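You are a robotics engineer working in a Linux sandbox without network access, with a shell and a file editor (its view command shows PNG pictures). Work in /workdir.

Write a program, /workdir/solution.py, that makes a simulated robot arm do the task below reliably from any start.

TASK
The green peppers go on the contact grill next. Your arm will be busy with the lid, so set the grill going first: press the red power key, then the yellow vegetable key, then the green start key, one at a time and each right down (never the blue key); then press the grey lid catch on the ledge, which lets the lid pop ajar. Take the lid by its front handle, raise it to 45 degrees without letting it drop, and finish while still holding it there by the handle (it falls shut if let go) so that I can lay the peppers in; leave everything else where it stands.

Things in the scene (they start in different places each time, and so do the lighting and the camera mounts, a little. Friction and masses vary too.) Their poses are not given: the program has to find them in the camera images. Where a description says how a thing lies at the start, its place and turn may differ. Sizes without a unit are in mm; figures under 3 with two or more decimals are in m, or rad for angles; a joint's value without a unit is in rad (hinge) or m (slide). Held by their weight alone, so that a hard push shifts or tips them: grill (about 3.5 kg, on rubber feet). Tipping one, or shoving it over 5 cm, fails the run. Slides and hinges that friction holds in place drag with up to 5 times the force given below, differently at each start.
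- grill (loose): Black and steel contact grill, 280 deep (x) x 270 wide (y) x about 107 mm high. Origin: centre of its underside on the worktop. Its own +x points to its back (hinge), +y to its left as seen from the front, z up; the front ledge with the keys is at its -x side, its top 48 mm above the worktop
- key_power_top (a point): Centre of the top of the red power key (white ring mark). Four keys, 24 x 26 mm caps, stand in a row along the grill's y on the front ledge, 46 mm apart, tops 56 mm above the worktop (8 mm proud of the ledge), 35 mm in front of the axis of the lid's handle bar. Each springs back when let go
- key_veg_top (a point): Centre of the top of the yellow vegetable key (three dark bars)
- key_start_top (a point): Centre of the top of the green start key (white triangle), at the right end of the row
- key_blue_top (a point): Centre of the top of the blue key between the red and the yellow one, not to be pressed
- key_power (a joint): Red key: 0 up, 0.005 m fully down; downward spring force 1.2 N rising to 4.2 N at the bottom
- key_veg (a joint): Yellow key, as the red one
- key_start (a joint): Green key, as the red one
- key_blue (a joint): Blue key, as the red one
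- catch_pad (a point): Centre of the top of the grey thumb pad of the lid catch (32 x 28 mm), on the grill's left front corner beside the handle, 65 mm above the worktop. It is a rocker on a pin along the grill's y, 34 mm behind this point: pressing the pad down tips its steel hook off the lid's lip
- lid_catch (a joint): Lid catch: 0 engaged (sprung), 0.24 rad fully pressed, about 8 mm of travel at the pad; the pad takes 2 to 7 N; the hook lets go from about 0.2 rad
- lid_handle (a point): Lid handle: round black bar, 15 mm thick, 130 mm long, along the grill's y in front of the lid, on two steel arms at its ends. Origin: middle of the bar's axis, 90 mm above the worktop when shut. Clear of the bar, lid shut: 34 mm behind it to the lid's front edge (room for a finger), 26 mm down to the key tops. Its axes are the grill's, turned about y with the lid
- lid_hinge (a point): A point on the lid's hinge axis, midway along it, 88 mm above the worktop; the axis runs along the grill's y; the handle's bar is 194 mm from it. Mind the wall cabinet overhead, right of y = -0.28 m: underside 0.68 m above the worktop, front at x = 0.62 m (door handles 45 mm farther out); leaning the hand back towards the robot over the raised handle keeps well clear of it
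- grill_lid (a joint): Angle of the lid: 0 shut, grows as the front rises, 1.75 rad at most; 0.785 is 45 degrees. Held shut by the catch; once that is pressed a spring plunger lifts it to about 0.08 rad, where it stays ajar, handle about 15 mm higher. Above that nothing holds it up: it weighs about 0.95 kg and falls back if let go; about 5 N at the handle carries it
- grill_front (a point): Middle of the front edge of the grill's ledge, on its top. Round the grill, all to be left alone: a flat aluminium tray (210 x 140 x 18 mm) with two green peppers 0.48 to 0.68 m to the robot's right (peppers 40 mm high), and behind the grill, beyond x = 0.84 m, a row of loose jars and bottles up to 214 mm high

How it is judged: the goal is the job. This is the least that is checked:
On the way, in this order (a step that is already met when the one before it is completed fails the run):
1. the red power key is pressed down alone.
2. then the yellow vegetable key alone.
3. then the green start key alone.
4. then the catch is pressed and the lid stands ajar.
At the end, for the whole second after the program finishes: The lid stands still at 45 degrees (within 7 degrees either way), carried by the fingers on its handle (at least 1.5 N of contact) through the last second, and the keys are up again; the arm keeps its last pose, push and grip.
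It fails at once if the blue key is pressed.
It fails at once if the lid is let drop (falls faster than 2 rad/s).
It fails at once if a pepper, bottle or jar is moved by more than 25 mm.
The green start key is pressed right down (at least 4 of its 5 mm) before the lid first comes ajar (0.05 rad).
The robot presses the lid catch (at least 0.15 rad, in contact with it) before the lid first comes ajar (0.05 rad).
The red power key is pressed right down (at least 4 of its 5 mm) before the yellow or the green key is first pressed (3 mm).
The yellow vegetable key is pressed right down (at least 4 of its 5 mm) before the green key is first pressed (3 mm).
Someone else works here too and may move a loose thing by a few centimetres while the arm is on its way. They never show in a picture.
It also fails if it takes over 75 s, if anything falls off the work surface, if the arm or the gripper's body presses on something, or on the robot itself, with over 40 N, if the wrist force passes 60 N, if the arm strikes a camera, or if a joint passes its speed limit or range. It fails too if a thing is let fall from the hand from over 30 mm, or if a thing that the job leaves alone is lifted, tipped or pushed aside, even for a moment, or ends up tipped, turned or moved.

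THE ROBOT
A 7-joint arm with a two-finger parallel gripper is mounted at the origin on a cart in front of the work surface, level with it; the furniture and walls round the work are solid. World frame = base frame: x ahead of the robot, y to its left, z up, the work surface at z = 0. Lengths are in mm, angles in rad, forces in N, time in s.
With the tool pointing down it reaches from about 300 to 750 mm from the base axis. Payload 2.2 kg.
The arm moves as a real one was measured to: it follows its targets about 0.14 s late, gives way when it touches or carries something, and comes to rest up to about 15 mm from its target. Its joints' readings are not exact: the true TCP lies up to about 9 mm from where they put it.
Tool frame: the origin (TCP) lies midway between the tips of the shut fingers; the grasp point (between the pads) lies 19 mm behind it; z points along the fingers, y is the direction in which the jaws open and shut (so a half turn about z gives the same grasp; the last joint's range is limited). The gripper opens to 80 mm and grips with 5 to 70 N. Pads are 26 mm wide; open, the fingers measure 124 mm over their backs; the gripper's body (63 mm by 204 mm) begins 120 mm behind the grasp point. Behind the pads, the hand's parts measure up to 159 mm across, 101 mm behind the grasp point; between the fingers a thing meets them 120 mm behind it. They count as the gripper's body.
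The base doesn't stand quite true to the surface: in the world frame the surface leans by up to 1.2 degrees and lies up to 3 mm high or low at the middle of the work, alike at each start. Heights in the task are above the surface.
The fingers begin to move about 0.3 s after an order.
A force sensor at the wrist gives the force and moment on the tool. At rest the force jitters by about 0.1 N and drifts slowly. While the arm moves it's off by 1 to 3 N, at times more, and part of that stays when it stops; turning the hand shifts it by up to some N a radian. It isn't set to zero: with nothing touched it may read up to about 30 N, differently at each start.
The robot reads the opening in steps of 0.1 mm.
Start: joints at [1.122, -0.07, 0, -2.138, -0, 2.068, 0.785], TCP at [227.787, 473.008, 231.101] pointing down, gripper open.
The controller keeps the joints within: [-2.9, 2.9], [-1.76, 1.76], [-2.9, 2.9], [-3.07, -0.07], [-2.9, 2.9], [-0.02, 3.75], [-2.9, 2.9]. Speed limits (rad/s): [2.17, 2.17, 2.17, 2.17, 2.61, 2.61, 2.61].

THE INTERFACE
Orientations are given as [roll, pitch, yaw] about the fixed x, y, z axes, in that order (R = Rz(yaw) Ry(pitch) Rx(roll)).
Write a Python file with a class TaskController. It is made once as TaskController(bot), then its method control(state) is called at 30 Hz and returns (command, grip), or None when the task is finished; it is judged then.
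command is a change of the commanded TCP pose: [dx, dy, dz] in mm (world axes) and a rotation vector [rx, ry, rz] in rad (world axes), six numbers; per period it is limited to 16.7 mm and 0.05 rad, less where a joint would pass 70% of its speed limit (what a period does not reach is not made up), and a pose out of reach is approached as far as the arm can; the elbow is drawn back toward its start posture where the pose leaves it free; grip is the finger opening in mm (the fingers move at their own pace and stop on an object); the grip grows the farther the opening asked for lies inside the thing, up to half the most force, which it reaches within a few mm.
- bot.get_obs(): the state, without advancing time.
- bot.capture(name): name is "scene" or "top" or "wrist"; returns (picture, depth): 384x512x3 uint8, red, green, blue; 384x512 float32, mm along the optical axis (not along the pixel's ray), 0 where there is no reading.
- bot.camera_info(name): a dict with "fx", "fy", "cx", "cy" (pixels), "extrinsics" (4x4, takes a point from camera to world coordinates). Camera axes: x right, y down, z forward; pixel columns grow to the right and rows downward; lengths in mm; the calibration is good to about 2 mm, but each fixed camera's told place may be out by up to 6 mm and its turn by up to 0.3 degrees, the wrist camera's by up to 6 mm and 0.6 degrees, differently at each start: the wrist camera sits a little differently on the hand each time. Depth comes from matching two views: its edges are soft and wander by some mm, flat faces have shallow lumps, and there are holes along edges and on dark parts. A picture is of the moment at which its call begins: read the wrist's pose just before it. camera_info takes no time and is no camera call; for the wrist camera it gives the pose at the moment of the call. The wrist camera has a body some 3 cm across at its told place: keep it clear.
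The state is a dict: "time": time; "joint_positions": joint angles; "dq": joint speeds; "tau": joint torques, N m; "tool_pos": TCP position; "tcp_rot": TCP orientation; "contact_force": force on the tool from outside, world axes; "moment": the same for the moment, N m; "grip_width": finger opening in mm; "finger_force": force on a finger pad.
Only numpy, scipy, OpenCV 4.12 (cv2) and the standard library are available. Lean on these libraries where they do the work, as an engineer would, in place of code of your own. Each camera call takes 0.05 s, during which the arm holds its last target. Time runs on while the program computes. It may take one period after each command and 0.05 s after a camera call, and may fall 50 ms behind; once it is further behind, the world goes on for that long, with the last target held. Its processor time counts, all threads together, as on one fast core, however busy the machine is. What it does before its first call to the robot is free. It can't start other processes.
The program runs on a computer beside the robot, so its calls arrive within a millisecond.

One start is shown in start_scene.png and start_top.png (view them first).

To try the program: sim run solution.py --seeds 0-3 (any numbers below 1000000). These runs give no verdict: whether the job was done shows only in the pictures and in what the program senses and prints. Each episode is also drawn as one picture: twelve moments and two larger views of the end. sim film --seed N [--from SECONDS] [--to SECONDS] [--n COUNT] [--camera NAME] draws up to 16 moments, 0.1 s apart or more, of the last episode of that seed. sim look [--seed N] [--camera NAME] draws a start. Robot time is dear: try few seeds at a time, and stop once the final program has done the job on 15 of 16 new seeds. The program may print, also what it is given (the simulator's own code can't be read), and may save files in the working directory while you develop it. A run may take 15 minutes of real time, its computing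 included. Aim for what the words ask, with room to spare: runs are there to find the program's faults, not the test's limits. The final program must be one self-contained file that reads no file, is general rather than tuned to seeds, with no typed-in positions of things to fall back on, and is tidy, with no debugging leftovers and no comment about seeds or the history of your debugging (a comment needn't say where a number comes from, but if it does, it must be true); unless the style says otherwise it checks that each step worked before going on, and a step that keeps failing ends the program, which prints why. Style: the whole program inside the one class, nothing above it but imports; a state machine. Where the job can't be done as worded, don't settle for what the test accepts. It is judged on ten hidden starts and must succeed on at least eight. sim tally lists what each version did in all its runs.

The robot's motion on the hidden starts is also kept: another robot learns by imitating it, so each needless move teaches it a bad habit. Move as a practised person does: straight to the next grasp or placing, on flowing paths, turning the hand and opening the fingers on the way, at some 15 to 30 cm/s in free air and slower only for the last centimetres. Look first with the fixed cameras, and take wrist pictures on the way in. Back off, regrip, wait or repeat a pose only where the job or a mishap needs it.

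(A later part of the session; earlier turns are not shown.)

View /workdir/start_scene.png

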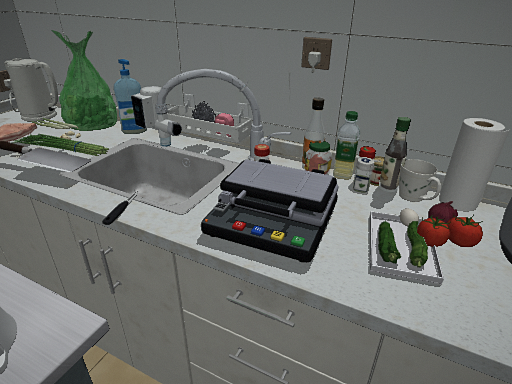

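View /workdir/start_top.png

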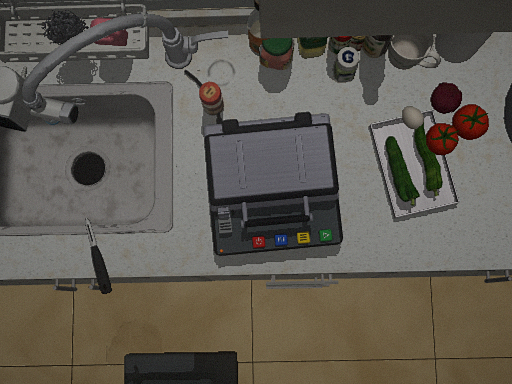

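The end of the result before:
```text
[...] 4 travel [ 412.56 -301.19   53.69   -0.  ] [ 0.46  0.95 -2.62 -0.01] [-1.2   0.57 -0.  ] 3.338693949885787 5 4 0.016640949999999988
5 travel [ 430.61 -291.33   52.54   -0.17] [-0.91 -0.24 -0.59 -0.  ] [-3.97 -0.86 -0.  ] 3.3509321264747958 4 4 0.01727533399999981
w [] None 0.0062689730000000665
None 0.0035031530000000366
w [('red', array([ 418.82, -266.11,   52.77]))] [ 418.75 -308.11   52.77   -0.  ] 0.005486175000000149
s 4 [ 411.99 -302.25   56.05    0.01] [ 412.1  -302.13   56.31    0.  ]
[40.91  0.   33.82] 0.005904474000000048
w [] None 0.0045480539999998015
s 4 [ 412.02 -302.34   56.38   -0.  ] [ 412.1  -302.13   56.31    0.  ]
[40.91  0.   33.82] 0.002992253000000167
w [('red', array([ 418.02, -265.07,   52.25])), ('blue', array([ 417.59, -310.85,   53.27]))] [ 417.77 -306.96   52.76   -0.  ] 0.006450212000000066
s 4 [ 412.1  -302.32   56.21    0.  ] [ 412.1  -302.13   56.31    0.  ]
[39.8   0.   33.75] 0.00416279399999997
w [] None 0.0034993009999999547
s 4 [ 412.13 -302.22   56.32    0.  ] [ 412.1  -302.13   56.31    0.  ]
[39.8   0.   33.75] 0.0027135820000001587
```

```bash
cd /workdir; mkdir -p logs; cat > wrap.txt <<'E'

import pickle, os
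_Base = TaskController
class TaskController(_Base):
    def __init__(s, bot):
        super().__init__(bot); s.L=[]; s.P=[]
    def view(s, cam):
        r=super().view(cam); s.P.append((s.obs['time'],cam,r[0],r[1].astype(np.float16) if 0 else r[1])); return r
    def control(s, st):
        r=super().control(st)
        s.L.append(dict(st,state=s.state,step=s.step,ref=s.ref.copy(),exp=s.expected.copy(),trim=s.trim.copy(),sent=s.sent.copy(),grill=None if s.grill is None else s.grill.copy(),f=s.force(),bar=s.bar,fixed=s.wrist_fixed))
        if r is None:
            s.view('wrist'); im,c=s.view('scene'); p=s.to_grill(c.reshape(-1,3))-s.HINGE-[0,0,0]
            # lid underside is what the scene camera sees; top camera sees its top
            im,c=s.view('top')
            n=len(os.listdir('logs')); pickle.dump((s.L,s.P,s.grill,s.wrist_shift,s.touch_offset),open(f'logs/{n}.pkl','wb'))
            print('log',n,'grill',s.grill.round(2),'bias',s.scene_bias.round(2),'touch',s.touch_offset,'bar',s.bar)
        return r
E
cat > lg.py <<'E'
import pickle,sys,numpy as np
from scipy.spatial.transform import Rotation as R
np.set_printoptions(precision=1,suppress=True,linewidth=220,formatter={'float':lambda x:'%6.1f'%x})
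L,P,g,ws,to=pickle.load(open(f'logs/{sys.argv[1]}.pkl','rb'))
a,b,n=float(sys.argv[2]),float(sys.argv[3]),int(sys.argv[4])
M=R.from_euler('z',g[3]).as_matrix()
for l in L[::n]:
    if a<=l['time']<=b: print('%5.2f %-6s %d'%(l['time'],l['state'],l['step']),'tip',(l['tool_pos']-g[:3])@M,'err',(l['tool_pos']-l['exp'])@M,'trim',l['trim']@M,'f',l['f']@M,'g',l['grill'][:3]-g[:3],'%.1f %.1f'%(l['grip_width'],l['finger_force']),int(l['fixed']))
E
cat solution.py wrap.txt > dev.py; sim run dev.py --seeds 0; python3 lg.py 0 2.3 30 2
```

```text
seed 0: stopped at 22.78 s: the program stopped with an error, or used up its computing time (22.78 s)
  peaks (forces smoothed over 0.04 s; joint_speed as a share of its limit): {'wrist_N': 39.73, 'joint_speed': 0.65}
  printed:
    Traceback (most recent call last):
      File "/workdir/dev.py", line 565, in control
        n=len(os.listdir('logs')); pickle.dump((s.L,s.P,s.grill,s.wrist_shift,s.touch_offset),open(f'logs/{n}.pkl','wb'))
                                   ~~~~~~~~~~~^^^^^^^^^^^^^^^^^^^^^^^^^^^^^^^^^^^^^^^^^^^^^^^^^^^^^^^^^^^^^^^^^^^^^^^^^^^
    OSError: [Errno 27] File too large
    Trying again: the wrist camera has not seen the keys
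    Pressed the red key
    Pressed the yellow key
    Pressed the green key
    Pressed the catch
    Trying again: the handle is not between the fingers
    Trying again: the handle is not between the fingers
    The grill has been moved; following it
    Stopped: bumped into something on the way to the handle
seed 0 drawn, picture: /workdir/pics/film_8_0.png
1 run
Traceback (most recent call last):
  File "/workdir/lg.py", line 4, in <module>
    L,P,g,ws,to=pickle.load(open(f'logs/{sys.argv[1]}.pkl','rb'))
                ~~~~~~~~~~~^^^^^^^^^^^^^^^^^^^^^^^^^^^^^^^^^^^^^^
_pickle.UnpicklingError: pickle data was truncated
```

View /workdir/pics/film_8_0.png

```bash
cd /workdir; ls -la logs; sim film --seed 0 --from 11 --to 18 --n 16 --camera wrist
```

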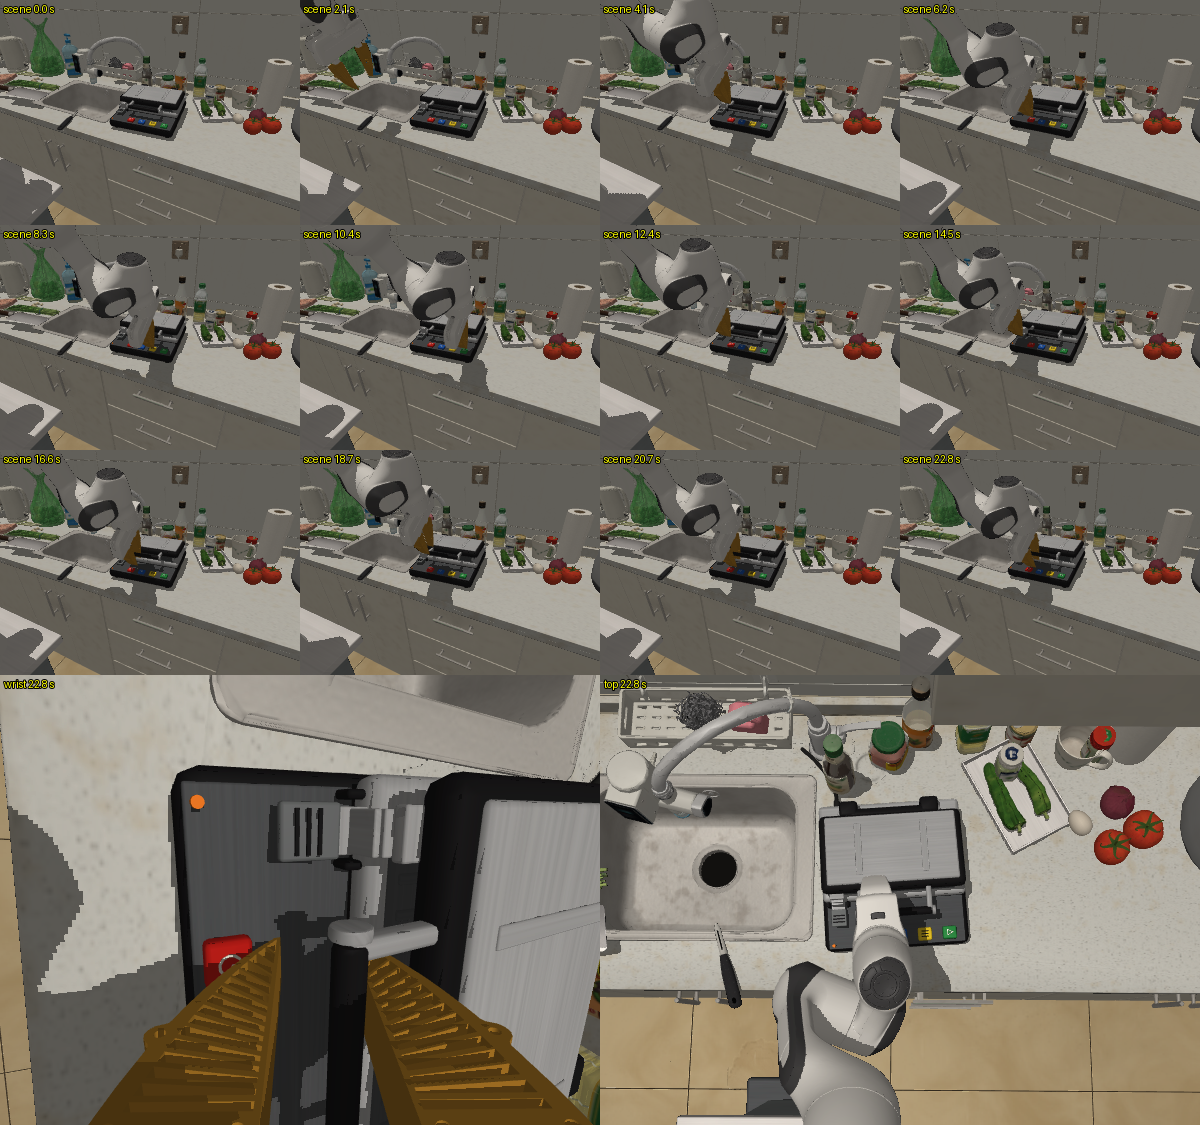

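```text
total 65544
drwxr-xr-x 2 agent agent     4096 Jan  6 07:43 .
drwxr-xr-x 5 agent agent     4096 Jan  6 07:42 ..
-rw-r--r-- 1 agent agent 67108864 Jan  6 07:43 0.pkl
picture: /workdir/pics/part_0_0.png
```

View /workdir/pics/part_0_0.png

```bash
cd /workdir; cat > rec.py <<'E'
import pickle,io
# salvage the log list from the truncated pickle
class U(pickle._Unpickler): pass
u=U(open('logs/0.pkl','rb'))
try: u.load()
except Exception as e: print(type(e))
st=[x for fr in u.metastack+[u.stack] for x in fr]
L=st[0]; P=[x for x in st if isinstance(x,tuple) and len(x)==4 and isinstance(x[1],str)]
print(len(L),len(P))
g=[l for l in L if l['step']==4][0]['grill']
pickle.dump((L,P,g,0,0),open('logs/0.pkl','wb'))
E
python3 rec.py; python3 lg.py 0 1.5 23 3
```

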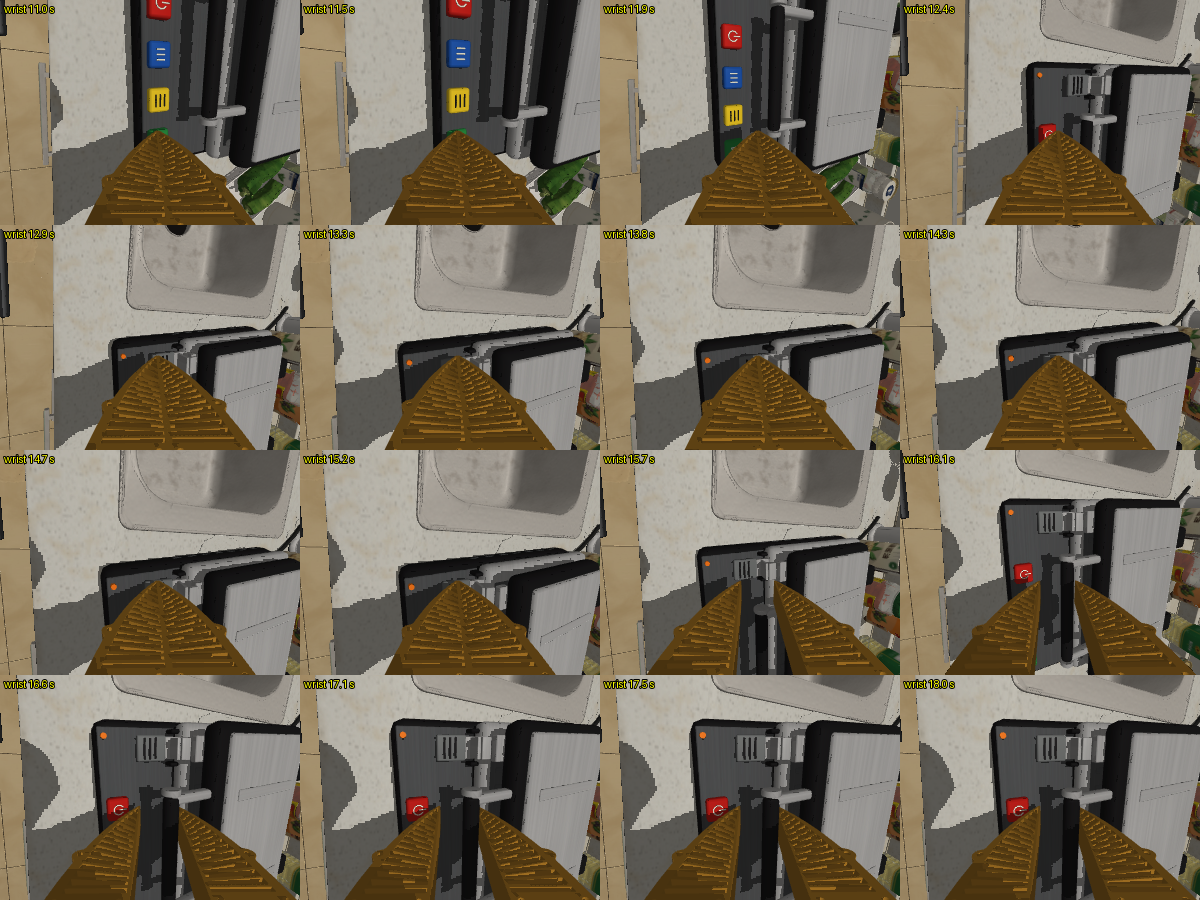

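```text
<class 'EOFError'>
578 22
 1.50 travel 0 tip [ -92.5  463.7  154.0] err [  -3.5    1.4   -1.9] trim [  -6.5   -5.5    2.1] f [  -1.6    2.0   -0.5] g [   0.4    1.4   -2.3] 80.0 0.0 0
 1.60 travel 0 tip [ -82.2  435.2  152.1] err [  -1.0   -1.7   -2.0] trim [  -5.8   -5.2    2.8] f [  -1.7    1.6   -0.2] g [   0.4    1.4   -2.3] 80.0 0.0 0
 1.70 travel 0 tip [ -72.3  405.6  150.7] err [   0.8   -4.2   -1.4] trim [  -6.0   -4.0    3.4] f [  -2.1    0.4   -0.5] g [   0.4    1.4   -2.3] 80.0 0.0 0
 1.80 travel 0 tip [ -63.7  376.7  149.6] err [   1.3   -5.6   -0.6] trim [  -6.4   -2.2    3.7] f [  -2.8    0.7   -0.7] g [   0.4    1.4   -2.3] 80.0 0.0 0
 1.90 travel 0 tip [ -56.3  349.2  148.2] err [   0.7   -5.3    0.1] trim [  -6.7   -0.3    3.7] f [  -2.1   -0.1   -0.3] g [   0.4    1.4   -2.3] 80.0 0.0 0
 2.05 travel 0 tip [ -46.0  309.1  145.5] err [  -2.2    1.6    0.9] trim [  -6.1   -0.1    3.3] f [  -1.7   -0.3   -0.4] g [   0.4    1.4   -2.3] 80.0 0.0 0
 2.15 travel 0 tip [ -39.7  283.6  143.6] err [  -2.7    0.9    1.0] trim [  -5.1   -0.5    3.0] f [  -3.6    1.5   -1.0] g [   0.4    1.4   -2.3] 80.0 0.0 0
 2.25 travel 0 tip [ -33.6  257.6  142.5] err [  -3.6    1.3    2.1] trim [  -4.0   -0.9    2.4] f [  -2.7    0.2    0.5] g [   0.4    1.4   -2.3] 80.0 0.0 0
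 2.35 travel 0 tip [ -29.1  232.8  140.7] err [  -6.1    4.0    2.7] trim [  -2.2   -1.9    1.5] f [  -3.5    0.4   -0.9] g [   0.4    1.4   -2.3] 80.0 0.0 0
 2.45 travel 0 tip [ -24.3  207.6  138.4] err [  -7.9    6.8    3.1] trim [   0.4   -4.0    0.5] f [  -4.1    1.3   -0.7] g [   0.4    1.4   -2.3] 78.9 0.0 0
 2.55 travel 0 tip [ -18.1  179.2  135.6] err [  -7.9    6.5    3.3] trim [   3.2   -6.4   -0.7] f [  -3.8    0.9   -0.2] g [   0.4    1.4   -2.3] 70.8 0.0 0
 2.70 travel 0 tip [ -11.0  131.9  128.0] err [  -8.8    6.2    2.9] trim [   7.8  -10.5   -2.4] f [  -4.1    0.5   -1.2] g [   0.4    1.4   -2.3] 56.1 0.0 0
 2.80 travel 0 tip [  -6.5  104.8  120.2] err [  -6.6    3.7    1.5] trim [  10.4  -12.0   -3.1] f [  -3.2   -0.1   -0.8] g [   0.4    1.4   -2.3] 46.1 0.0 0
 2.95 travel 0 tip [  -0.9   72.0  100.5] err [  -1.7    6.6    5.8] trim [  11.9  -15.5   -5.5] f [  -3.6   -1.1    0.3] g [   0.4    1.4   -2.3] 31.0 0.0 0
 3.05 travel 0 tip [   2.2   60.8   85.1] err [   1.4    7.0    8.4] trim [  11.8  -17.9   -8.1] f [  -3.8   -1.4    1.0] g [   0.4    1.4   -2.3] 21.0 0.0 0
 3.20 travel 0 tip [   4.6   55.2   57.4] err [   3.9    9.6   12.4] trim [   8.6  -19.7  -12.7] f [  -4.2   -0.3   -1.1] g [   0.4    1.4   -2.3] 6.1 0.0 0
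 3.30 travel 0 tip [   5.5   54.3   43.2] err [   4.7   10.1   12.1] trim [   5.8  -19.6  -14.4] f [  -3.8    0.0   -1.2] g [   0.4    1.4   -2.3] 0.7 0.0 0
 3.45 travel 0 tip [   5.3   52.3   26.4] err [  -0.1   -0.3   -3.0] trim [   3.8  -19.1  -15.3] f [  -4.3   -0.1   -0.7] g [   0.4    1.4   -2.3] 0.5 0.0 0
 3.55 travel 0 tip [   6.4   53.6   24.4] err [   1.4    1.0   -6.0] trim [   3.6  -19.2  -13.3] f [  -4.1   -0.6   -2.2] g [   0.4    1.4   -2.3] 0.5 0.0 0
 3.70 travel 0 tip [  11.0   54.6   39.2] err [  11.4    1.9   -6.5] trim [  -1.1  -20.4  -10.0] f [  -3.4    0.2   -0.7] g [   0.4    1.4   -2.3] 0.5 0.0 0
 3.80 travel 0 tip [   7.9   52.0   50.3] err [  13.0   -0.5   -9.1] trim [  -5.6  -20.6   -7.3] f [  -3.1   -0.0   -0.5] g [   0.4    1.4   -2.3] 0.5 0.0 0
 3.95 travel 0 tip [  -5.2   44.1   67.1] err [   9.1   -7.5  -21.5] trim [ -11.3  -17.9    2.5] f [  -4.0   -0.1   -1.0] g [   0.4    1.4   -2.3] 0.5 0.0 0
 4.05 travel 0 tip [ -14.2   41.2   77.3] err [   4.2   -9.2  -25.2] trim [ -13.3  -14.7   11.0] f [  -4.1   -0.0   -1.3] g [   0.4    1.4   -2.3] 0.5 0.0 0
 4.20 travel 0 tip [ -22.7   40.5   98.1] err [   1.3   -4.3  -21.3] trim [ -11.8   -9.5   19.8] f [  -3.7   -0.6   -0.2] g [  -0.3   -0.1    3.3] 0.5 0.0 1
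 4.30 travel 0 tip [ -25.0   40.3  111.2] err [   0.6   -0.1  -12.7] trim [ -10.1   -7.6   21.6] f [  -4.1    0.1    0.2] g [  -0.3   -0.1    3.3] 0.5 0.0 1
 4.45 travel 0 tip [ -24.2   39.2  116.4] err [  -0.9    3.1    5.3] trim [  -9.9   -8.5   20.6] f [  -3.9    0.1    0.2] g [  -0.3   -0.1    3.3] 0.5 0.0 1
 4.55 travel 0 tip [ -20.7   43.2  109.0] err [  -0.6    6.8   11.7] trim [  -9.6  -10.5   17.1] f [  -3.6    0.7    0.6] g [  -0.3   -0.1    3.3] 0.5 0.0 1
 4.70 travel 0 tip [ -15.7   50.8   81.3] err [  -2.9   11.8   13.9] trim [  -8.6  -16.0    9.4] f [  -4.6   -0.2   -0.5] g [  -0.6   -0.4    3.1] 0.5 0.0 1
 4.80 travel 0 tip [ -13.0   52.5   63.5] err [  -3.9   12.4   12.2] trim [  -7.3  -20.4    5.0] f [  -4.2    0.1   -0.8] g [  -0.6   -0.4    3.1] 0.5 0.0 1
 4.95 travel 0 tip [  -9.8   53.0   40.0] err [  -6.0   11.7   11.4] trim [  -4.1  -24.6   -1.3] f [  -3.8    0.7   -1.1] g [  -0.6   -0.4    3.1] 0.5 0.0 1
 5.05 travel 0 tip [  -7.1   51.3   29.8] err [  -5.2    9.7    9.8] trim [  -1.7  -24.6   -4.4] f [  -4.1    0.0   -0.9] g [  -0.6   -0.4    3.1] 0.5 0.0 1
 5.20 travel 0 tip [  -1.9   48.9   20.2] err [  -1.3    7.3    6.0] trim [  -0.2  -24.0   -6.9] f [  -4.0   -0.4   -1.1] g [  -0.6   -0.4    3.1] 0.5 0.0 1
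 5.30 travel 0 tip [   0.9   48.0   17.6] err [   1.3    6.4    4.2] trim [  -0.4  -23.8   -7.8] f [  -3.5    0.1   -0.9] g [  -0.6   -0.4    3.1] 0.5 0.0 1
 5.45 travel 0 tip [   2.7   47.4   16.2] err [   3.0    5.7    3.0] trim [  -1.6  -23.5   -8.3] f [  -3.9    0.1   -0.4] g [  -0.6   -0.4    3.1] 0.5 0.0 1
 5.55 travel 0 tip [   2.5   46.9   16.0] err [   2.8    5.2    2.8] trim [  -2.5  -23.4   -8.6] f [  -4.0    0.2   -0.2] g [  -0.6   -0.4    3.1] 0.5 0.0 1
 5.70 travel 0 tip [   2.3   46.5   15.9] err [   2.7    4.8    2.8] trim [  -3.5  -23.1   -8.9] f [  -4.1    0.2   -0.6] g [  -0.6   -0.4    3.1] 0.5 0.0 1
 5.80 travel 0 tip [   2.3   46.3   15.9] err [   2.6    4.7    2.8] trim [  -4.1  -22.9   -9.2] f [  -4.0    0.2   -0.6] g [  -0.6   -0.4    3.1] 0.5 0.0 1
 5.95 travel 0 tip [   2.2   46.1   15.9] err [   2.5    4.4    2.7] trim [  -4.9  -22.6   -9.5] f [  -3.8    0.2   -0.5] g [  -0.6   -0.4    3.1] 0.5 0.0 1
 6.05 press  0 tip [   2.1   45.9   15.8] err [   2.4    4.3    2.7] trim [  -5.4  -22.5   -9.5] f [  -0.1    0.1    0.0] g [  -0.6   -0.4    3.1] 0.5 0.0 1
 6.15 press  0 tip [   2.0   45.7   15.8] err [   2.3    4.0    3.0] trim [  -5.8  -22.6   -8.9] f [   0.1    0.4    0.0] g [  -0.6   -0.4    3.1] 0.5 0.0 1
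 6.25 press  0 tip [   1.4   44.5   15.0] err [   1.7    2.9    4.5] trim [  -6.2  -22.7   -8.5] f [  -0.2   -0.0    0.2] g [  -0.6   -0.4    3.1] 0.5 0.0 1
 6.35 press  0 tip [   0.4   43.1   12.7] err [   0.7    1.5    5.4] trim [  -6.4  -22.7   -8.3] f [  -0.1    0.0    0.4] g [  -0.6   -0.4    3.1] 0.5 0.0 1
 6.45 press  0 tip [  -0.4   42.3    9.6] err [  -0.0    0.6    5.7] trim [  -6.4  -22.7   -8.2] f [  -0.1    0.1    0.0] g [  -0.6   -0.4    3.1] 0.5 0.0 1
 6.55 press  0 tip [  -0.7   41.9    6.3] err [  -0.4    0.3    5.8] trim [  -6.2  -22.8   -8.2] f [  -0.6   -0.3   -0.1] g [  -0.6   -0.4    3.1] 0.5 0.0 1
 6.65 press  0 tip [  -1.0   41.7    2.7] err [  -0.7    0.1    5.8] trim [  -6.0  -22.8   -8.2] f [   0.3   -0.1   -0.1] g [  -0.6   -0.4    3.1] 0.5 0.0 1
 6.75 press  0 tip [  -0.8   41.6   -0.4] err [  -0.5   -0.1    6.1] trim [  -5.9  -22.8   -8.2] f [  -1.0    0.6    2.4] g [  -0.6   -0.4    3.1] 0.5 1.2 1
 6.85 press  0 tip [  -0.7   41.4   -3.4] err [  -0.4   -0.2    6.6] trim [  -5.9  -22.8   -8.2] f [  -1.3    1.4    4.2] g [  -0.6   -0.4    3.1] 0.5 2.1 1
 6.95 press  0 tip [   0.4   41.0   -5.0] err [   0.8   -0.6    8.6] trim [  -5.9  -22.8   -8.2] f [ -14.0    6.3   24.9] g [  -0.6   -0.4    3.1] 0.5 12.4 1
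 7.05 travel 1 tip [   1.0   40.6   -4.9] err [   1.4   -1.0    0.1] trim [  -6.1  -22.7   -8.2] f [ -13.8    6.3   23.5] g [  -0.6   -0.4    0.0] 0.5 12.0 1
 7.15 travel 1 tip [   2.2   40.6   -3.0] err [   2.5   -1.0    1.1] trim [  -6.8  -22.4   -8.5] f [  -2.1   -0.1    3.5] g [  -0.6   -0.4    0.0] 0.5 1.9 1
 7.25 travel 1 tip [   4.4   41.8    2.3] err [   4.7    0.4    0.1] trim [  -8.1  -22.0   -8.6] f [  -0.3   -0.5   -1.1] g [  -0.6   -0.4    0.0] 0.5 0.3 1
 7.40 travel 1 tip [   4.9   43.1   17.4] err [   5.3    7.0   -3.4] trim [  -9.8  -22.1   -6.2] f [   0.3    1.1    1.1] g [  -0.6   -0.4    0.0] 0.5 0.0 1
 7.50 travel 1 tip [   0.9   34.2   25.6] err [   1.4    8.0   -2.7] trim [  -9.8  -22.5   -4.6] f [   0.0    2.0    0.7] g [  -0.6   -0.4    0.0] 0.5 0.0 1
 7.65 travel 1 tip [  -6.4    3.8   32.5] err [  -5.8    7.0   -0.2] trim [  -6.9  -23.8   -3.5] f [  -0.8   -0.6   -0.2] g [  -0.6   -0.4    0.0] 0.5 0.0 1
 7.75 travel 1 tip [ -10.6  -18.9   34.9] err [  -9.8    0.9    2.6] trim [  -3.7  -24.3   -4.0] f [  -1.2   -0.2    0.5] g [  -0.6   -0.4    0.0] 0.5 0.0 1
 7.90 travel 1 tip [ -10.7  -46.4   33.5] err [  -9.8   -4.4    9.0] trim [   1.7  -22.7   -7.8] f [  -0.0   -0.7    0.8] g [  -1.0   -0.2    0.0] 0.5 0.0 1
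 8.00 travel 1 tip [  -8.1  -52.3   26.2] err [  -7.0   -4.7    8.3] trim [   4.5  -21.0  -10.9] f [  -0.8   -1.1    0.3] g [  -1.0   -0.2    0.0] 0.5 0.0 1
 8.15 press  1 tip [  -2.3  -47.8   11.7] err [  -1.0    1.9    0.3] trim [   5.9  -20.7  -12.5] f [  -0.4    0.0   -1.2] g [  -1.0   -0.2    0.0] 0.5 0.0 1
 8.25 press  1 tip [   0.8  -43.6    5.8] err [   2.2    6.4   -4.3] trim [   5.2  -21.4  -11.8] f [   0.3    0.4   -0.8] g [  -1.0   -0.2    0.0] 0.5 0.0 1
 8.35 press  1 tip [   1.7  -42.8    2.5] err [   3.1    7.3   -4.9] trim [   3.8  -22.2  -10.9] f [  -0.3    0.5    0.8] g [  -1.0   -0.2    0.0] 0.5 0.6 1
 8.45 press  1 tip [   1.6  -43.7    0.9] err [   3.0    6.4   -3.3] trim [   2.6  -22.7  -10.1] f [   0.0    1.8    1.8] g [  -1.0   -0.2    0.0] 0.5 1.0 1
 8.55 press  1 tip [   1.4  -44.5   -0.2] err [   2.8    5.6   -1.0] trim [   2.2  -22.9   -9.9] f [   0.5    2.1    2.3] g [  -1.0   -0.2    0.0] 0.5 1.3 1
 8.65 press  1 tip [   1.4  -44.8   -1.9] err [   2.7    5.3    0.8] trim [   2.2  -22.9   -9.9] f [   0.1    2.1    3.0] g [  -1.0   -0.2    0.0] 0.5 1.8 1
 8.75 press  1 tip [   1.8  -45.1   -3.5] err [   3.1    5.0    2.6] trim [   2.2  -22.9   -9.9] f [  -4.6    6.1   13.3] g [  -1.0   -0.2    0.0] 0.5 7.1 1
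 8.85 travel 2 tip [   2.0  -45.1   -3.6] err [   3.4    5.0    0.0] trim [   2.2  -22.9   -9.9] f [  -6.8    6.6   14.7] g [  -1.0   -0.2    0.0] 0.5 7.6 1
 8.95 travel 2 tip [   2.5  -45.2   -3.2] err [   3.9    4.9    0.5] trim [   0.8  -23.2   -9.4] f [  -5.7    3.5    8.7] g [  -1.0   -0.2    0.0] 0.5 4.9 1
 9.05 travel 2 tip [   3.7  -45.8   -0.2] err [   5.1    4.4   -1.9] trim [  -0.8  -23.5   -8.6] f [  -2.0    0.8    1.3] g [  -1.0   -0.2    0.0] 0.5 1.3 1
 9.15 travel 2 tip [   4.7  -46.5    7.4] err [   6.1    8.1  -13.7] trim [  -3.7  -24.3   -4.8] f [   0.6    1.3   -1.0] g [  -0.3    0.3    0.0] 0.5 0.0 1
 9.30 travel 2 tip [   3.6  -56.3   24.0] err [   4.9    5.7   -5.8] trim [  -5.2  -24.4   -2.1] f [   0.2    1.4   -0.6] g [  -0.3    0.3    0.0] 0.5 0.0 1
 9.40 travel 2 tip [  -0.5  -71.2   31.8] err [   0.6   11.5    2.4] trim [  -4.9  -24.4   -2.5] f [  -0.8    0.5    1.2] g [  -0.3    0.3    0.0] 0.5 0.0 1
 9.55 travel 2 tip [  -7.8  -92.4   33.4] err [  -6.7   -1.5   10.6] trim [  -3.1  -24.1   -5.6] f [   0.2   -0.4    0.6] g [  -0.3    0.3    0.0] 0.5 0.0 1
 9.65 travel 2 tip [ -11.1  -97.2   25.6] err [ -10.1   -2.3   12.7] trim [   1.9  -22.7  -10.3] f [   0.1   -1.0    0.0] g [  -0.6   -0.0    0.0] 0.5 0.0 1
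 9.80 travel 2 tip [  -8.1  -94.0   12.3] err [  -7.0    1.6    1.5] trim [   4.7  -21.9  -11.1] f [  -0.1    0.5   -0.6] g [  -0.6   -0.0    0.0] 0.5 0.0 1
 9.90 travel 2 tip [  -3.2  -90.6    7.2] err [  -2.1    5.3   -2.9] trim [   5.2  -22.8   -8.9] f [  -0.4    0.9   -1.1] g [  -0.6   -0.0    0.0] 0.5 0.0 1
10.05 travel 2 tip [   2.3  -88.7    6.3] err [   3.5    7.2   -3.7] trim [   4.0  -23.7   -6.9] f [   0.4    1.5   -0.8] g [  -0.6   -0.0    0.0] 0.5 0.0 1
10.15 travel 2 tip [   3.2  -90.9    7.8] err [   4.5    5.0   -2.2] trim [   1.5  -24.4   -5.3] f [   0.5    1.1   -0.6] g [  -1.0   -0.8    0.0] 0.5 0.0 1
10.30 travel 2 tip [   3.9  -93.4    9.4] err [   5.2    2.7   -0.6] trim [  -0.4  -24.5   -4.8] f [   0.4    0.2   -0.4] g [  -1.0   -0.8    0.0] 0.5 0.0 1
10.40 travel 2 tip [   3.1  -94.4   10.0] err [   4.6    2.0   -0.0] trim [  -2.6  -24.4   -4.7] f [   0.1    0.9   -0.6] g [  -1.0   -0.8    0.0] 0.5 0.0 1
10.55 press  2 tip [   0.9  -96.5   11.1] err [   2.4    0.0    1.1] trim [  -3.5  -24.3   -4.7] f [  -0.0    0.0    0.3] g [  -1.0   -0.8    0.0] 0.5 0.0 1
10.65 press  2 tip [  -0.6  -98.0   11.2] err [   0.8   -1.4    2.2] trim [  -4.0  -24.0   -4.7] f [   0.0   -0.5    0.4] g [  -1.0   -0.8    0.0] 0.5 0.0 1
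10.75 press  2 tip [  -1.3  -98.1   10.2] err [   0.2   -1.4    3.8] trim [  -4.1  -23.4   -4.7] f [  -0.3   -0.4    0.6] g [  -1.0   -0.8    0.0] 0.5 0.0 1
10.85 press  2 tip [  -1.6  -97.0    8.0] err [  -0.2   -0.4    4.9] trim [  -4.1  -23.2   -4.7] f [  -0.2   -0.1    0.1] g [  -1.0   -0.8    0.0] 0.5 0.0 1
10.95 press  2 tip [  -2.8  -96.3    4.9] err [  -1.3    0.3    5.3] trim [  -3.8  -23.2   -4.7] f [   0.4   -0.2   -0.1] g [  -1.0   -0.8    0.0] 0.5 0.0 1
11.05 press  2 tip [  -3.8  -96.3    1.9] err [  -2.3    0.4    5.8] trim [  -3.0  -23.4   -4.7] f [   0.7    0.6    1.8] g [  -1.0   -0.8    0.0] 0.5 0.9 1
11.15 press  2 tip [  -3.7  -96.3   -0.4] err [  -2.2    0.4    7.0] trim [  -2.8  -23.4   -4.7] f [  -0.9    0.9    2.9] g [  -1.0   -0.8    0.0] 0.5 1.5 1
11.25 press  2 tip [  -3.5  -96.4   -2.6] err [  -2.0    0.2    8.2] trim [  -2.8  -23.4   -4.7] f [  -3.7    2.7    9.8] g [  -1.0   -0.8    0.0] 0.5 5.1 1
11.35 press  2 tip [  -3.2  -96.6   -2.9] err [  -1.7    0.1   11.2] trim [  -2.8  -23.4   -4.7] f [  -6.4    4.1   12.9] g [  -1.0   -0.8    0.0] 0.5 6.6 1
11.45 travel 3 tip [  -2.9  -96.5   -2.6] err [  -1.4    0.2    0.3] trim [  -2.4  -23.4   -4.7] f [  -6.1    1.7    8.5] g [  -1.0   -0.8    0.0] 0.5 4.9 1
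11.55 travel 3 tip [  -0.5  -96.4    1.1] err [   1.0    0.1    1.1] trim [  -2.5  -23.5   -5.1] f [  -1.5   -0.4    1.5] g [  -1.0   -0.8    0.0] 0.5 1.1 1
11.65 travel 3 tip [   2.4  -94.2    8.0] err [   4.1    1.0   -1.4] trim [  -3.5  -23.7   -5.0] f [  -0.1   -0.5   -0.4] g [  -1.0   -0.8    0.0] 0.5 0.0 1
11.80 travel 3 tip [   9.6  -85.0   28.6] err [  13.4   -5.9   -1.2] trim [  -9.1  -21.8   -3.7] f [   0.3   -0.6    0.8] g [  -1.5   -0.7    0.0] 0.5 0.0 1
11.90 travel 3 tip [  10.5  -73.2   41.0] err [  16.0   -7.5    5.6] trim [ -14.5  -19.2   -4.9] f [   1.0   -2.0    0.7] g [  -1.5   -0.7    0.0] 0.5 0.0 1
12.05 travel 3 tip [   3.7  -41.0   49.8] err [  11.7   -6.3   11.3] trim [ -19.0  -13.5   -9.1] f [  -0.1    0.1    0.1] g [  -1.5   -0.7    0.0] 0.5 0.0 1
12.15 travel 3 tip [  -2.1  -16.1   49.5] err [   6.8    1.2   10.3] trim [ -19.2  -11.2  -11.3] f [   0.6   -0.9    0.2] g [  -1.5   -0.7    0.0] 0.5 0.0 1
12.30 travel 3 tip [  -7.5   24.6   46.0] err [   1.6    9.5    6.0] trim [ -17.3  -12.7  -12.8] f [  -0.8    1.3   -0.1] g [   0.0    0.0    0.0] 0.5 0.0 1
12.40 travel 3 tip [  -8.8   47.2   43.4] err [  -0.9   14.4    3.0] trim [ -15.2  -15.4  -12.5] f [  -1.6    0.8   -1.0] g [   0.0    0.0    0.0] 0.5 0.0 1
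12.55 travel 3 tip [  -4.7   76.6   42.9] err [  -2.1   11.6    1.5] trim [ -11.9  -18.8  -11.3] f [  -0.5    1.6    1.0] g [   0.0    0.0    0.0] 0.5 0.0 1
12.65 travel 3 tip [   0.5   92.5   43.5] err [  -2.4   10.9    1.4] trim [  -9.9  -20.4  -10.5] f [  -0.4    0.8    0.6] g [   0.0    0.0    0.0] 0.5 0.0 1
12.80 travel 3 tip [  11.4  110.0   41.4] err [ -10.0    7.9    0.7] trim [  -5.2  -22.3  -10.0] f [  -0.3    1.0    0.4] g [   0.0    0.0    0.0] 0.5 0.0 1
12.90 travel 3 tip [  17.2  116.6   36.5] err [ -13.6   10.0    0.4] trim [  -0.6  -23.3   -9.1] f [  -0.4    0.9    0.4] g [   0.0    0.0    0.0] 0.5 0.0 1
13.05 travel 3 tip [  25.1  117.0   25.8] err [ -12.5    9.2    1.8] trim [   5.5  -23.0   -8.0] f [   0.0   -0.4   -0.0] g [   0.0    0.0    0.0] 0.5 0.0 1
13.15 travel 3 tip [  30.4  116.9   21.7] err [  -8.2    8.9    1.2] trim [   7.8  -22.6   -7.3] f [   0.3   -0.2   -0.4] g [   0.0    0.0    0.0] 0.5 0.0 1
13.30 travel 3 tip [  37.7  116.4   21.7] err [  -1.2    8.4    2.5] trim [   7.9  -22.7   -7.0] f [   0.5   -0.2   -0.1] g [   0.0    0.0    0.0] 0.5 0.0 1
13.40 travel 3 tip [  40.0  115.3   23.0] err [   1.0    7.3    3.9] trim [   6.9  -22.9   -7.4] f [  -0.0    0.2    0.4] g [   0.0    0.0    0.0] 0.5 0.0 1
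13.55 travel 3 tip [  40.0  114.3   23.2] err [   1.0    6.3    4.2] trim [   5.5  -22.9   -8.4] f [  -0.4    0.4    0.3] g [   0.0    0.0    0.0] 0.5 0.0 1
13.65 travel 3 tip [  39.8  113.9   23.1] err [   0.8    5.9    4.1] trim [   4.7  -22.9   -9.0] f [  -0.3    0.0    0.1] g [   0.0    0.0    0.0] 0.5 0.0 1
13.80 travel 3 tip [  39.6  113.4   22.9] err [   0.6    5.4    3.9] trim [   3.8  -22.7   -9.8] f [  -0.1   -0.1    0.4] g [   0.0    0.0    0.0] 0.5 0.0 1
13.90 travel 3 tip [  39.4  113.1   22.8] err [   0.4    5.1    3.8] trim [   3.3  -22.6  -10.2] f [  -0.3    0.2    0.4] g [   0.0    0.0    0.0] 0.5 0.0 1
14.00 press  3 tip [  39.2  112.7   22.7] err [   0.2    4.7    3.7] trim [   3.0  -22.7  -10.0] f [   0.0    0.4    0.3] g [   0.0    0.0    0.0] 0.5 0.0 1
14.10 press  3 tip [  38.6  111.8   21.9] err [  -0.4    3.8    3.8] trim [   2.9  -23.0   -9.5] f [  -0.1    0.3    0.8] g [   0.0    0.0    0.0] 0.5 0.0 1
14.20 press  3 tip [  37.6  110.4   19.5] err [  -1.4    2.4    4.2] trim [   3.2  -23.1   -9.1] f [   0.0   -0.1    0.2] g [   0.0    0.0    0.0] 0.5 0.0 1
14.30 press  3 tip [  36.9  109.4   16.3] err [  -2.1    1.4    4.2] trim [   3.8  -23.1   -8.9] f [   0.1    0.0    0.2] g [   0.0    0.0    0.0] 0.5 0.0 1
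14.40 press  3 tip [  36.7  109.2   12.6] err [  -2.3    1.2    4.0] trim [   4.5  -23.0   -8.7] f [   0.4   -0.8    0.1] g [   0.0    0.0    0.0] 0.5 0.0 1
14.50 press  3 tip [  36.9  109.2    9.1] err [  -2.1    1.2    3.9] trim [   4.9  -23.0   -8.6] f [  -1.9    0.7    5.2] g [   0.0    0.0    0.0] 0.5 2.4 1
14.60 press  3 tip [  37.6  108.9    6.3] err [  -1.4    0.9    4.6] trim [   4.9  -23.0   -8.6] f [  -3.2    0.9    5.8] g [   0.0    0.0    0.0] 0.5 3.0 1
14.70 press  3 tip [  37.2  108.7    2.9] err [  -1.8    0.7    4.7] trim [   4.9  -23.0   -8.6] f [  -3.1    1.5    5.3] g [   0.0    0.0    0.0] 0.5 3.1 1
14.80 press  3 tip [  36.9  108.7   -0.3] err [  -2.1    0.7    5.1] trim [   4.9  -23.0   -8.6] f [  -2.9    1.8    6.5] g [   0.0    0.0    0.0] 0.5 3.7 1
14.90 press  3 tip [  37.6  108.4   -2.0] err [  -1.4    0.4    6.9] trim [   4.9  -23.0   -8.6] f [ -18.9    6.8   29.0] g [   0.0    0.0    0.0] 0.5 16.7 1
15.00 travel 4 tip [  37.7  108.3   -1.8] err [  -1.3    0.3    0.2] trim [   5.1  -22.9   -8.6] f [ -18.4    7.2   26.7] g [   0.0    0.0    0.0] 0.5 15.6 1
15.10 travel 4 tip [  37.5  108.8   -0.2] err [  -1.4    0.8    0.8] trim [   5.5  -22.8   -8.7] f [  -7.6    1.1    6.8] g [   0.0    0.0    0.0] 0.5 4.4 1
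15.20 travel 4 tip [  38.7  109.6    5.1] err [   0.3    1.7   -1.4] trim [   5.6  -22.9   -8.4] f [  -0.1   -0.8   -1.0] g [   0.0    0.0    0.0] 0.5 0.0 1
15.35 travel 4 tip [  41.7  112.8   20.5] err [   5.3    5.7   -9.9] trim [   3.4  -24.4   -4.2] f [   0.7   -0.2   -0.2] g [   0.0    0.0    0.0] 2.6 0.0 1
15.45 travel 4 tip [  41.6  111.4   30.1] err [   7.3    6.5  -17.9] trim [   0.9  -25.0    1.1] f [   0.7    0.6    0.0] g [   0.0    0.0    0.0] 11.3 0.0 1
15.60 travel 4 tip [  37.4  105.5   44.5] err [   7.9   15.0  -30.7] trim [  -2.6  -22.0   11.6] f [   0.8   -0.1    0.7] g [   0.0    0.0    0.0] 26.2 0.0 1
15.70 travel 4 tip [  32.4   96.2   51.8] err [   4.7   19.2  -33.1] trim [  -3.2  -18.9   16.0] f [   0.3    1.1    0.3] g [   0.0    0.0    0.0] 35.5 0.0 1
15.85 travel 4 tip [  26.3   71.6   60.3] err [   0.1   25.2  -29.9] trim [  -1.9  -17.2   18.1] f [   0.2   -0.4    0.1] g [   0.0    0.0    0.0] 37.9 0.0 1
15.95 travel 4 tip [  24.3   54.1   62.4] err [  -2.3   24.3  -25.1] trim [  -0.8  -17.2   18.2] f [   0.1    0.0    0.6] g [   0.0    0.0    0.0] 38.0 0.0 1
16.10 travel 4 tip [  22.8   35.3   54.7] err [  -8.9   26.1  -13.8] trim [   2.1  -18.8   16.3] f [   0.1   -1.5   -0.5] g [   0.0    0.0    0.0] 38.0 0.0 1
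16.20 travel 4 tip [  25.2   32.3   47.6] err [  -9.5   28.6   -9.0] trim [   4.1  -20.4   13.9] f [  -0.3   -0.7   -0.1] g [   0.0    0.0    0.0] 38.0 0.1 1
16.35 travel 4 tip [  33.3   31.7   35.0] err [  -7.2   31.1   -5.0] trim [   5.1  -22.4    9.8] f [   0.2   -0.9   -0.5] g [   0.0    0.0    0.0] 38.0 0.0 1
16.45 travel 4 tip [  37.3   33.0   26.8] err [  -5.2   32.8   -7.9] trim [   4.8  -23.1    8.2] f [  -0.0   -0.4   -0.4] g [   0.0    0.0    0.0] 38.0 0.0 1
16.60 travel 4 tip [  39.4   33.9   18.2] err [  -4.4   33.8  -13.4] trim [   4.0  -23.2    8.3] f [   0.1   -0.0   -0.6] g [   0.0    0.0    0.0] 38.0 0.0 1
16.70 travel 4 tip [  39.1   33.4   15.9] err [  -4.9   33.4  -15.2] trim [   3.7  -23.0    9.0] f [  -0.4    0.1   -0.4] g [   0.0    0.0    0.0] 38.0 0.1 1
16.85 travel 4 tip [  39.9   33.1   15.6] err [  -4.2   33.1  -15.2] trim [   3.4  -22.8    9.7] f [   0.1   -0.1   -0.2] g [   0.0    0.0    0.0] 38.0 0.0 1
16.95 travel 4 tip [  40.1   33.0   15.8] err [  -4.0   33.0  -15.0] trim [   3.1  -22.7    9.9] f [   0.2   -0.4   -0.3] g [   0.0    0.0    0.0] 38.0 0.0 1
17.10 travel 4 tip [  40.2   33.2   15.9] err [  -3.9   33.2  -14.9] trim [   2.9  -22.7   10.0] f [   0.3   -0.1   -0.0] g [   0.0    0.0    0.0] 38.0 0.0 1
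17.20 travel 4 tip [  40.3   33.4   15.9] err [  -3.9   33.4  -14.8] trim [   2.8  -22.7   10.1] f [   0.1   -0.3   -0.2] g [   0.0    0.0    0.0] 38.0 0.0 1
17.35 travel 4 tip [  40.5   33.6   16.0] err [  -3.8   33.6  -14.7] trim [   2.7  -22.7   10.0] f [   0.1   -0.3   -0.3] g [   0.0    0.0    0.0] 38.0 0.0 1
17.45 travel 4 tip [  40.5   33.7   16.0] err [  -3.7   33.7  -14.7] trim [   2.6  -22.8   10.0] f [  -0.1   -0.4   -0.2] g [   0.0    0.0    0.0] 38.0 0.0 1
17.60 travel 4 tip [  40.4   33.5   16.1] err [  -3.8   33.5  -14.6] trim [   2.6  -22.8   10.0] f [  -0.1   -0.4   -0.7] g [   0.0    0.0    0.0] 38.0 0.0 1
17.70 travel 4 tip [  40.2   33.2   16.1] err [  -3.8   33.2  -14.6] trim [   2.6  -22.8   10.0] f [  -0.3   -0.2   -0.5] g [   0.0    0.0    0.0] 38.0 0.0 1
17.85 travel 4 tip [  39.9   32.7   16.0] err [  -4.1   32.7  -14.7] trim [   2.7  -22.7   10.0] f [  -0.1    0.1   -0.5] g [   0.0    0.0    0.0] 38.0 0.0 1
17.95 travel 4 tip [  39.8   32.7   15.8] err [  -0.0    0.0   -0.0] trim [   2.7  -22.7   10.1] f [  -0.4   -0.2   -0.3] g [   0.0    0.0    0.0] 38.0 0.0 1
18.10 travel 4 tip [  41.3   46.0   13.8] err [   3.6   13.4   -7.9] trim [   1.3  -22.6   10.6] f [  -0.9   -0.8   -0.5] g [   0.0    0.0    0.0] 38.0 0.0 1
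18.20 travel 4 tip [  41.7   50.3   17.7] err [   7.2   17.6  -13.1] trim [  -0.8  -22.2   11.5] f [   0.7   -9.1   -5.6] g [   0.0    0.0    0.0] 38.0 4.2 1
18.35 travel 4 tip [  38.0   50.1   34.2] err [  11.7   18.0  -24.2] trim [  -4.4  -19.8   14.6] f [   0.8   -4.5   -1.1] g [   0.0    0.0    0.0] 38.0 2.0 1
18.45 travel 4 tip [  34.7   51.2   45.0] err [  12.8   19.9  -29.9] trim [  -6.1  -17.6   16.7] f [   0.2   -3.7   -1.8] g [   0.0    0.0    0.0] 38.0 1.5 1
18.60 travel 4 tip [  29.4   59.3   62.5] err [  13.8   33.7  -42.4] trim [  -6.4  -15.9   18.2] f [  -0.6    1.3    0.1] g [   0.0    0.0    0.0] 38.0 0.0 1
18.70 travel 4 tip [  25.9   58.8   72.3] err [  11.9   39.4  -46.2] trim [  -5.8  -15.8   18.5] f [   0.4    0.6    0.4] g [   0.0    0.0    0.0] 38.0 0.0 1
18.85 travel 4 tip [  22.2   46.7   77.9] err [   6.4   42.5  -45.7] trim [  -4.0  -16.4   18.4] f [  -0.0    0.1    0.1] g [   0.0    0.0    0.0] 38.0 0.0 1
18.95 travel 4 tip [  21.0   39.8   74.5] err [   1.8   41.4  -42.3] trim [  -2.6  -16.9   18.2] f [  -0.2   -0.2    0.7] g [   0.0    0.0    0.0] 38.0 0.0 1
19.10 travel 4 tip [  25.3   38.4   57.9] err [  -3.6   41.2  -32.4] trim [  -0.3  -18.3   17.0] f [  -0.3   -0.7   -0.4] g [   0.0    0.0    0.0] 38.0 0.0 1
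19.20 travel 4 tip [  30.1   41.2   46.6] err [  -3.3   43.1  -27.7] trim [   0.7  -19.5   15.7] f [  -0.2    0.3    1.1] g [   0.0    0.0    0.0] 38.0 0.0 1
19.35 travel 4 tip [  36.1   41.2   28.1] err [  -3.4   41.7  -22.6] trim [   1.3  -20.9   13.7] f [   0.1   -0.6   -1.8] g [   0.0    0.0    0.0] 38.0 0.0 1
19.45 travel 4 tip [  39.1   40.5   18.7] err [  -2.7   40.7  -22.9] trim [   1.4  -21.3   13.0] f [   0.3    0.6    0.6] g [   0.0    0.0    0.0] 38.0 0.4 1
19.60 travel 4 tip [  42.3   39.6   10.2] err [  -1.3   39.6  -23.7] trim [   1.1  -21.5   12.8] f [   0.8    0.3   -0.7] g [   0.0    0.0    0.0] 38.0 0.0 1
19.70 travel 4 tip [  42.9   39.0    7.6] err [  -1.3   39.0  -24.9] trim [   0.9  -21.3   13.0] f [   0.6   -0.1    0.1] g [   0.0    0.0    0.0] 38.0 0.4 1
19.85 travel 4 tip [  43.3   38.1    6.9] err [  -1.1   38.1  -25.1] trim [   0.8  -21.1   13.4] f [   0.3   -0.1    0.0] g [   0.0    0.0    0.0] 38.0 0.3 1
19.95 travel 4 tip [  43.4   38.1    6.8] err [  -1.1   38.1  -25.1] trim [   0.7  -21.0   13.6] f [   0.2   -0.3    0.1] g [   0.0    0.0    0.0] 38.0 0.1 1
20.10 travel 4 tip [  43.5   38.3    6.9] err [  -1.0   38.3  -25.0] trim [   0.6  -20.9   13.6] f [   0.0    0.0   -0.0] g [   0.0    0.0    0.0] 38.0 0.0 1
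20.20 travel 4 tip [  43.6   38.4    6.9] err [  -0.9   38.4  -24.9] trim [   0.6  -20.9   13.6] f [   0.1   -0.0    0.0] g [   0.0    0.0    0.0] 38.0 0.0 1
20.35 travel 4 tip [  43.6   38.5    7.0] err [  -0.8   38.5  -24.8] trim [   0.5  -21.0   13.6] f [   0.0   -0.0   -0.1] g [   0.0    0.0    0.0] 38.0 0.0 1
20.45 travel 4 tip [  43.7   38.6    7.0] err [  -0.8   38.6  -24.8] trim [   0.5  -21.0   13.6] f [   0.1   -0.1   -0.1] g [   0.0    0.0    0.0] 38.0 0.0 1
20.60 travel 4 tip [  43.6   38.6    6.9] err [  -0.8   38.6  -24.8] trim [   0.5  -21.0   13.5] f [   0.3   -0.2   -0.1] g [   0.0    0.0    0.0] 38.0 0.0 1
20.70 travel 4 tip [  43.6   38.6    6.9] err [  -0.9   38.6  -24.9] trim [   0.5  -21.0   13.5] f [   0.3   -0.1   -0.3] g [   0.0    0.0    0.0] 38.0 0.0 1
20.85 travel 4 tip [  43.7   38.8    6.8] err [  -0.9   38.8  -24.9] trim [   0.5  -21.0   13.5] f [   0.2   -0.2    0.0] g [   0.0    0.0    0.0] 38.0 0.0 1
20.95 travel 4 tip [  43.7   38.9    6.8] err [  -0.9   38.9  -25.0] trim [   0.5  -21.0   13.5] f [   0.1   -0.1   -0.1] g [   0.0    0.0    0.0] 38.0 0.0 1
21.10 travel 4 tip [  44.1   40.0    5.7] err [   0.6    1.1   -1.5] trim [   0.4  -21.0   13.6] f [   0.4   -1.1    0.3] g [   0.0    0.0    0.0] 38.0 0.0 1
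21.20 travel 4 tip [  45.8   50.5    2.5] err [   4.3   11.5  -11.5] trim [  -0.6  -20.5   14.3] f [   0.5   -2.7    0.1] g [   0.0    0.0    0.0] 38.0 1.8 1
21.35 travel 4 tip [  45.9   56.4   10.3] err [  11.9   17.5  -27.9] trim [  -3.9  -18.0   16.9] f [   1.1   -8.9   -3.7] g [  -1.2    7.6    0.0] 38.0 4.3 1
21.45 travel 4 tip [  43.8   56.4   19.9] err [  14.3   15.3  -34.2] trim [  -6.0  -15.3   18.8] f [   0.9  -10.3   -5.7] g [  -1.2    7.6    0.0] 38.0 5.2 1
21.60 travel 4 tip [  38.6   56.2   40.0] err [  16.3   15.0  -45.3] trim [  -7.4  -11.2   21.1] f [   0.6   -6.2   -1.7] g [  -1.2    7.6    0.0] 38.0 2.7 1
21.70 travel 4 tip [  35.8   62.0   50.6] err [  16.4   23.5  -52.2] trim [  -7.3  -10.1   21.7] f [  -0.6   -0.8   -0.3] g [  -1.2    7.6    0.0] 38.0 0.0 1
21.85 travel 4 tip [  32.2   68.0   63.7] err [  16.0   43.6  -59.4] trim [  -6.2  -12.7   20.6] f [   1.1    0.9    1.8] g [  -1.2    7.6    0.0] 38.0 0.0 1
21.95 travel 4 tip [  29.3   60.9   64.4] err [  12.8   45.6  -61.1] trim [  -5.2  -14.0   20.1] f [   0.4    1.2    1.2] g [  -1.2    7.6    0.0] 38.0 0.0 1
22.10 travel 4 tip [  26.1   46.9   51.8] err [   3.2   41.3  -57.6] trim [  -2.8  -14.4   20.2] f [  -0.3   -1.7    0.3] g [  -1.2    7.6    0.0] 38.0 0.0 1
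22.20 travel 4 tip [  29.4   43.7   42.5] err [   1.9   39.0  -52.1] trim [  -1.6  -14.7   20.2] f [   0.0   -0.3    0.5] g [  -1.2    7.6    0.0] 38.0 0.0 1
22.35 travel 4 tip [  37.3   44.6   24.3] err [   1.8   38.5  -42.0] trim [  -1.0  -15.8   19.4] f [   0.4    0.4    0.1] g [  -1.2    7.6    0.0] 38.0 0.3 1
22.45 travel 4 tip [  42.0   46.7   13.7] err [   3.0   39.8  -39.8] trim [  -1.1  -16.7   18.6] f [   0.8    0.6    0.9] g [  -1.2    7.6    0.0] 38.0 0.4 1
22.60 travel 4 tip [  46.8   47.2    0.7] err [   4.3   39.9  -38.1] trim [  -1.5  -17.5   17.8] f [  -4.8    1.6   10.0] g [  -1.2    7.6    0.0] 38.0 5.8 1
```

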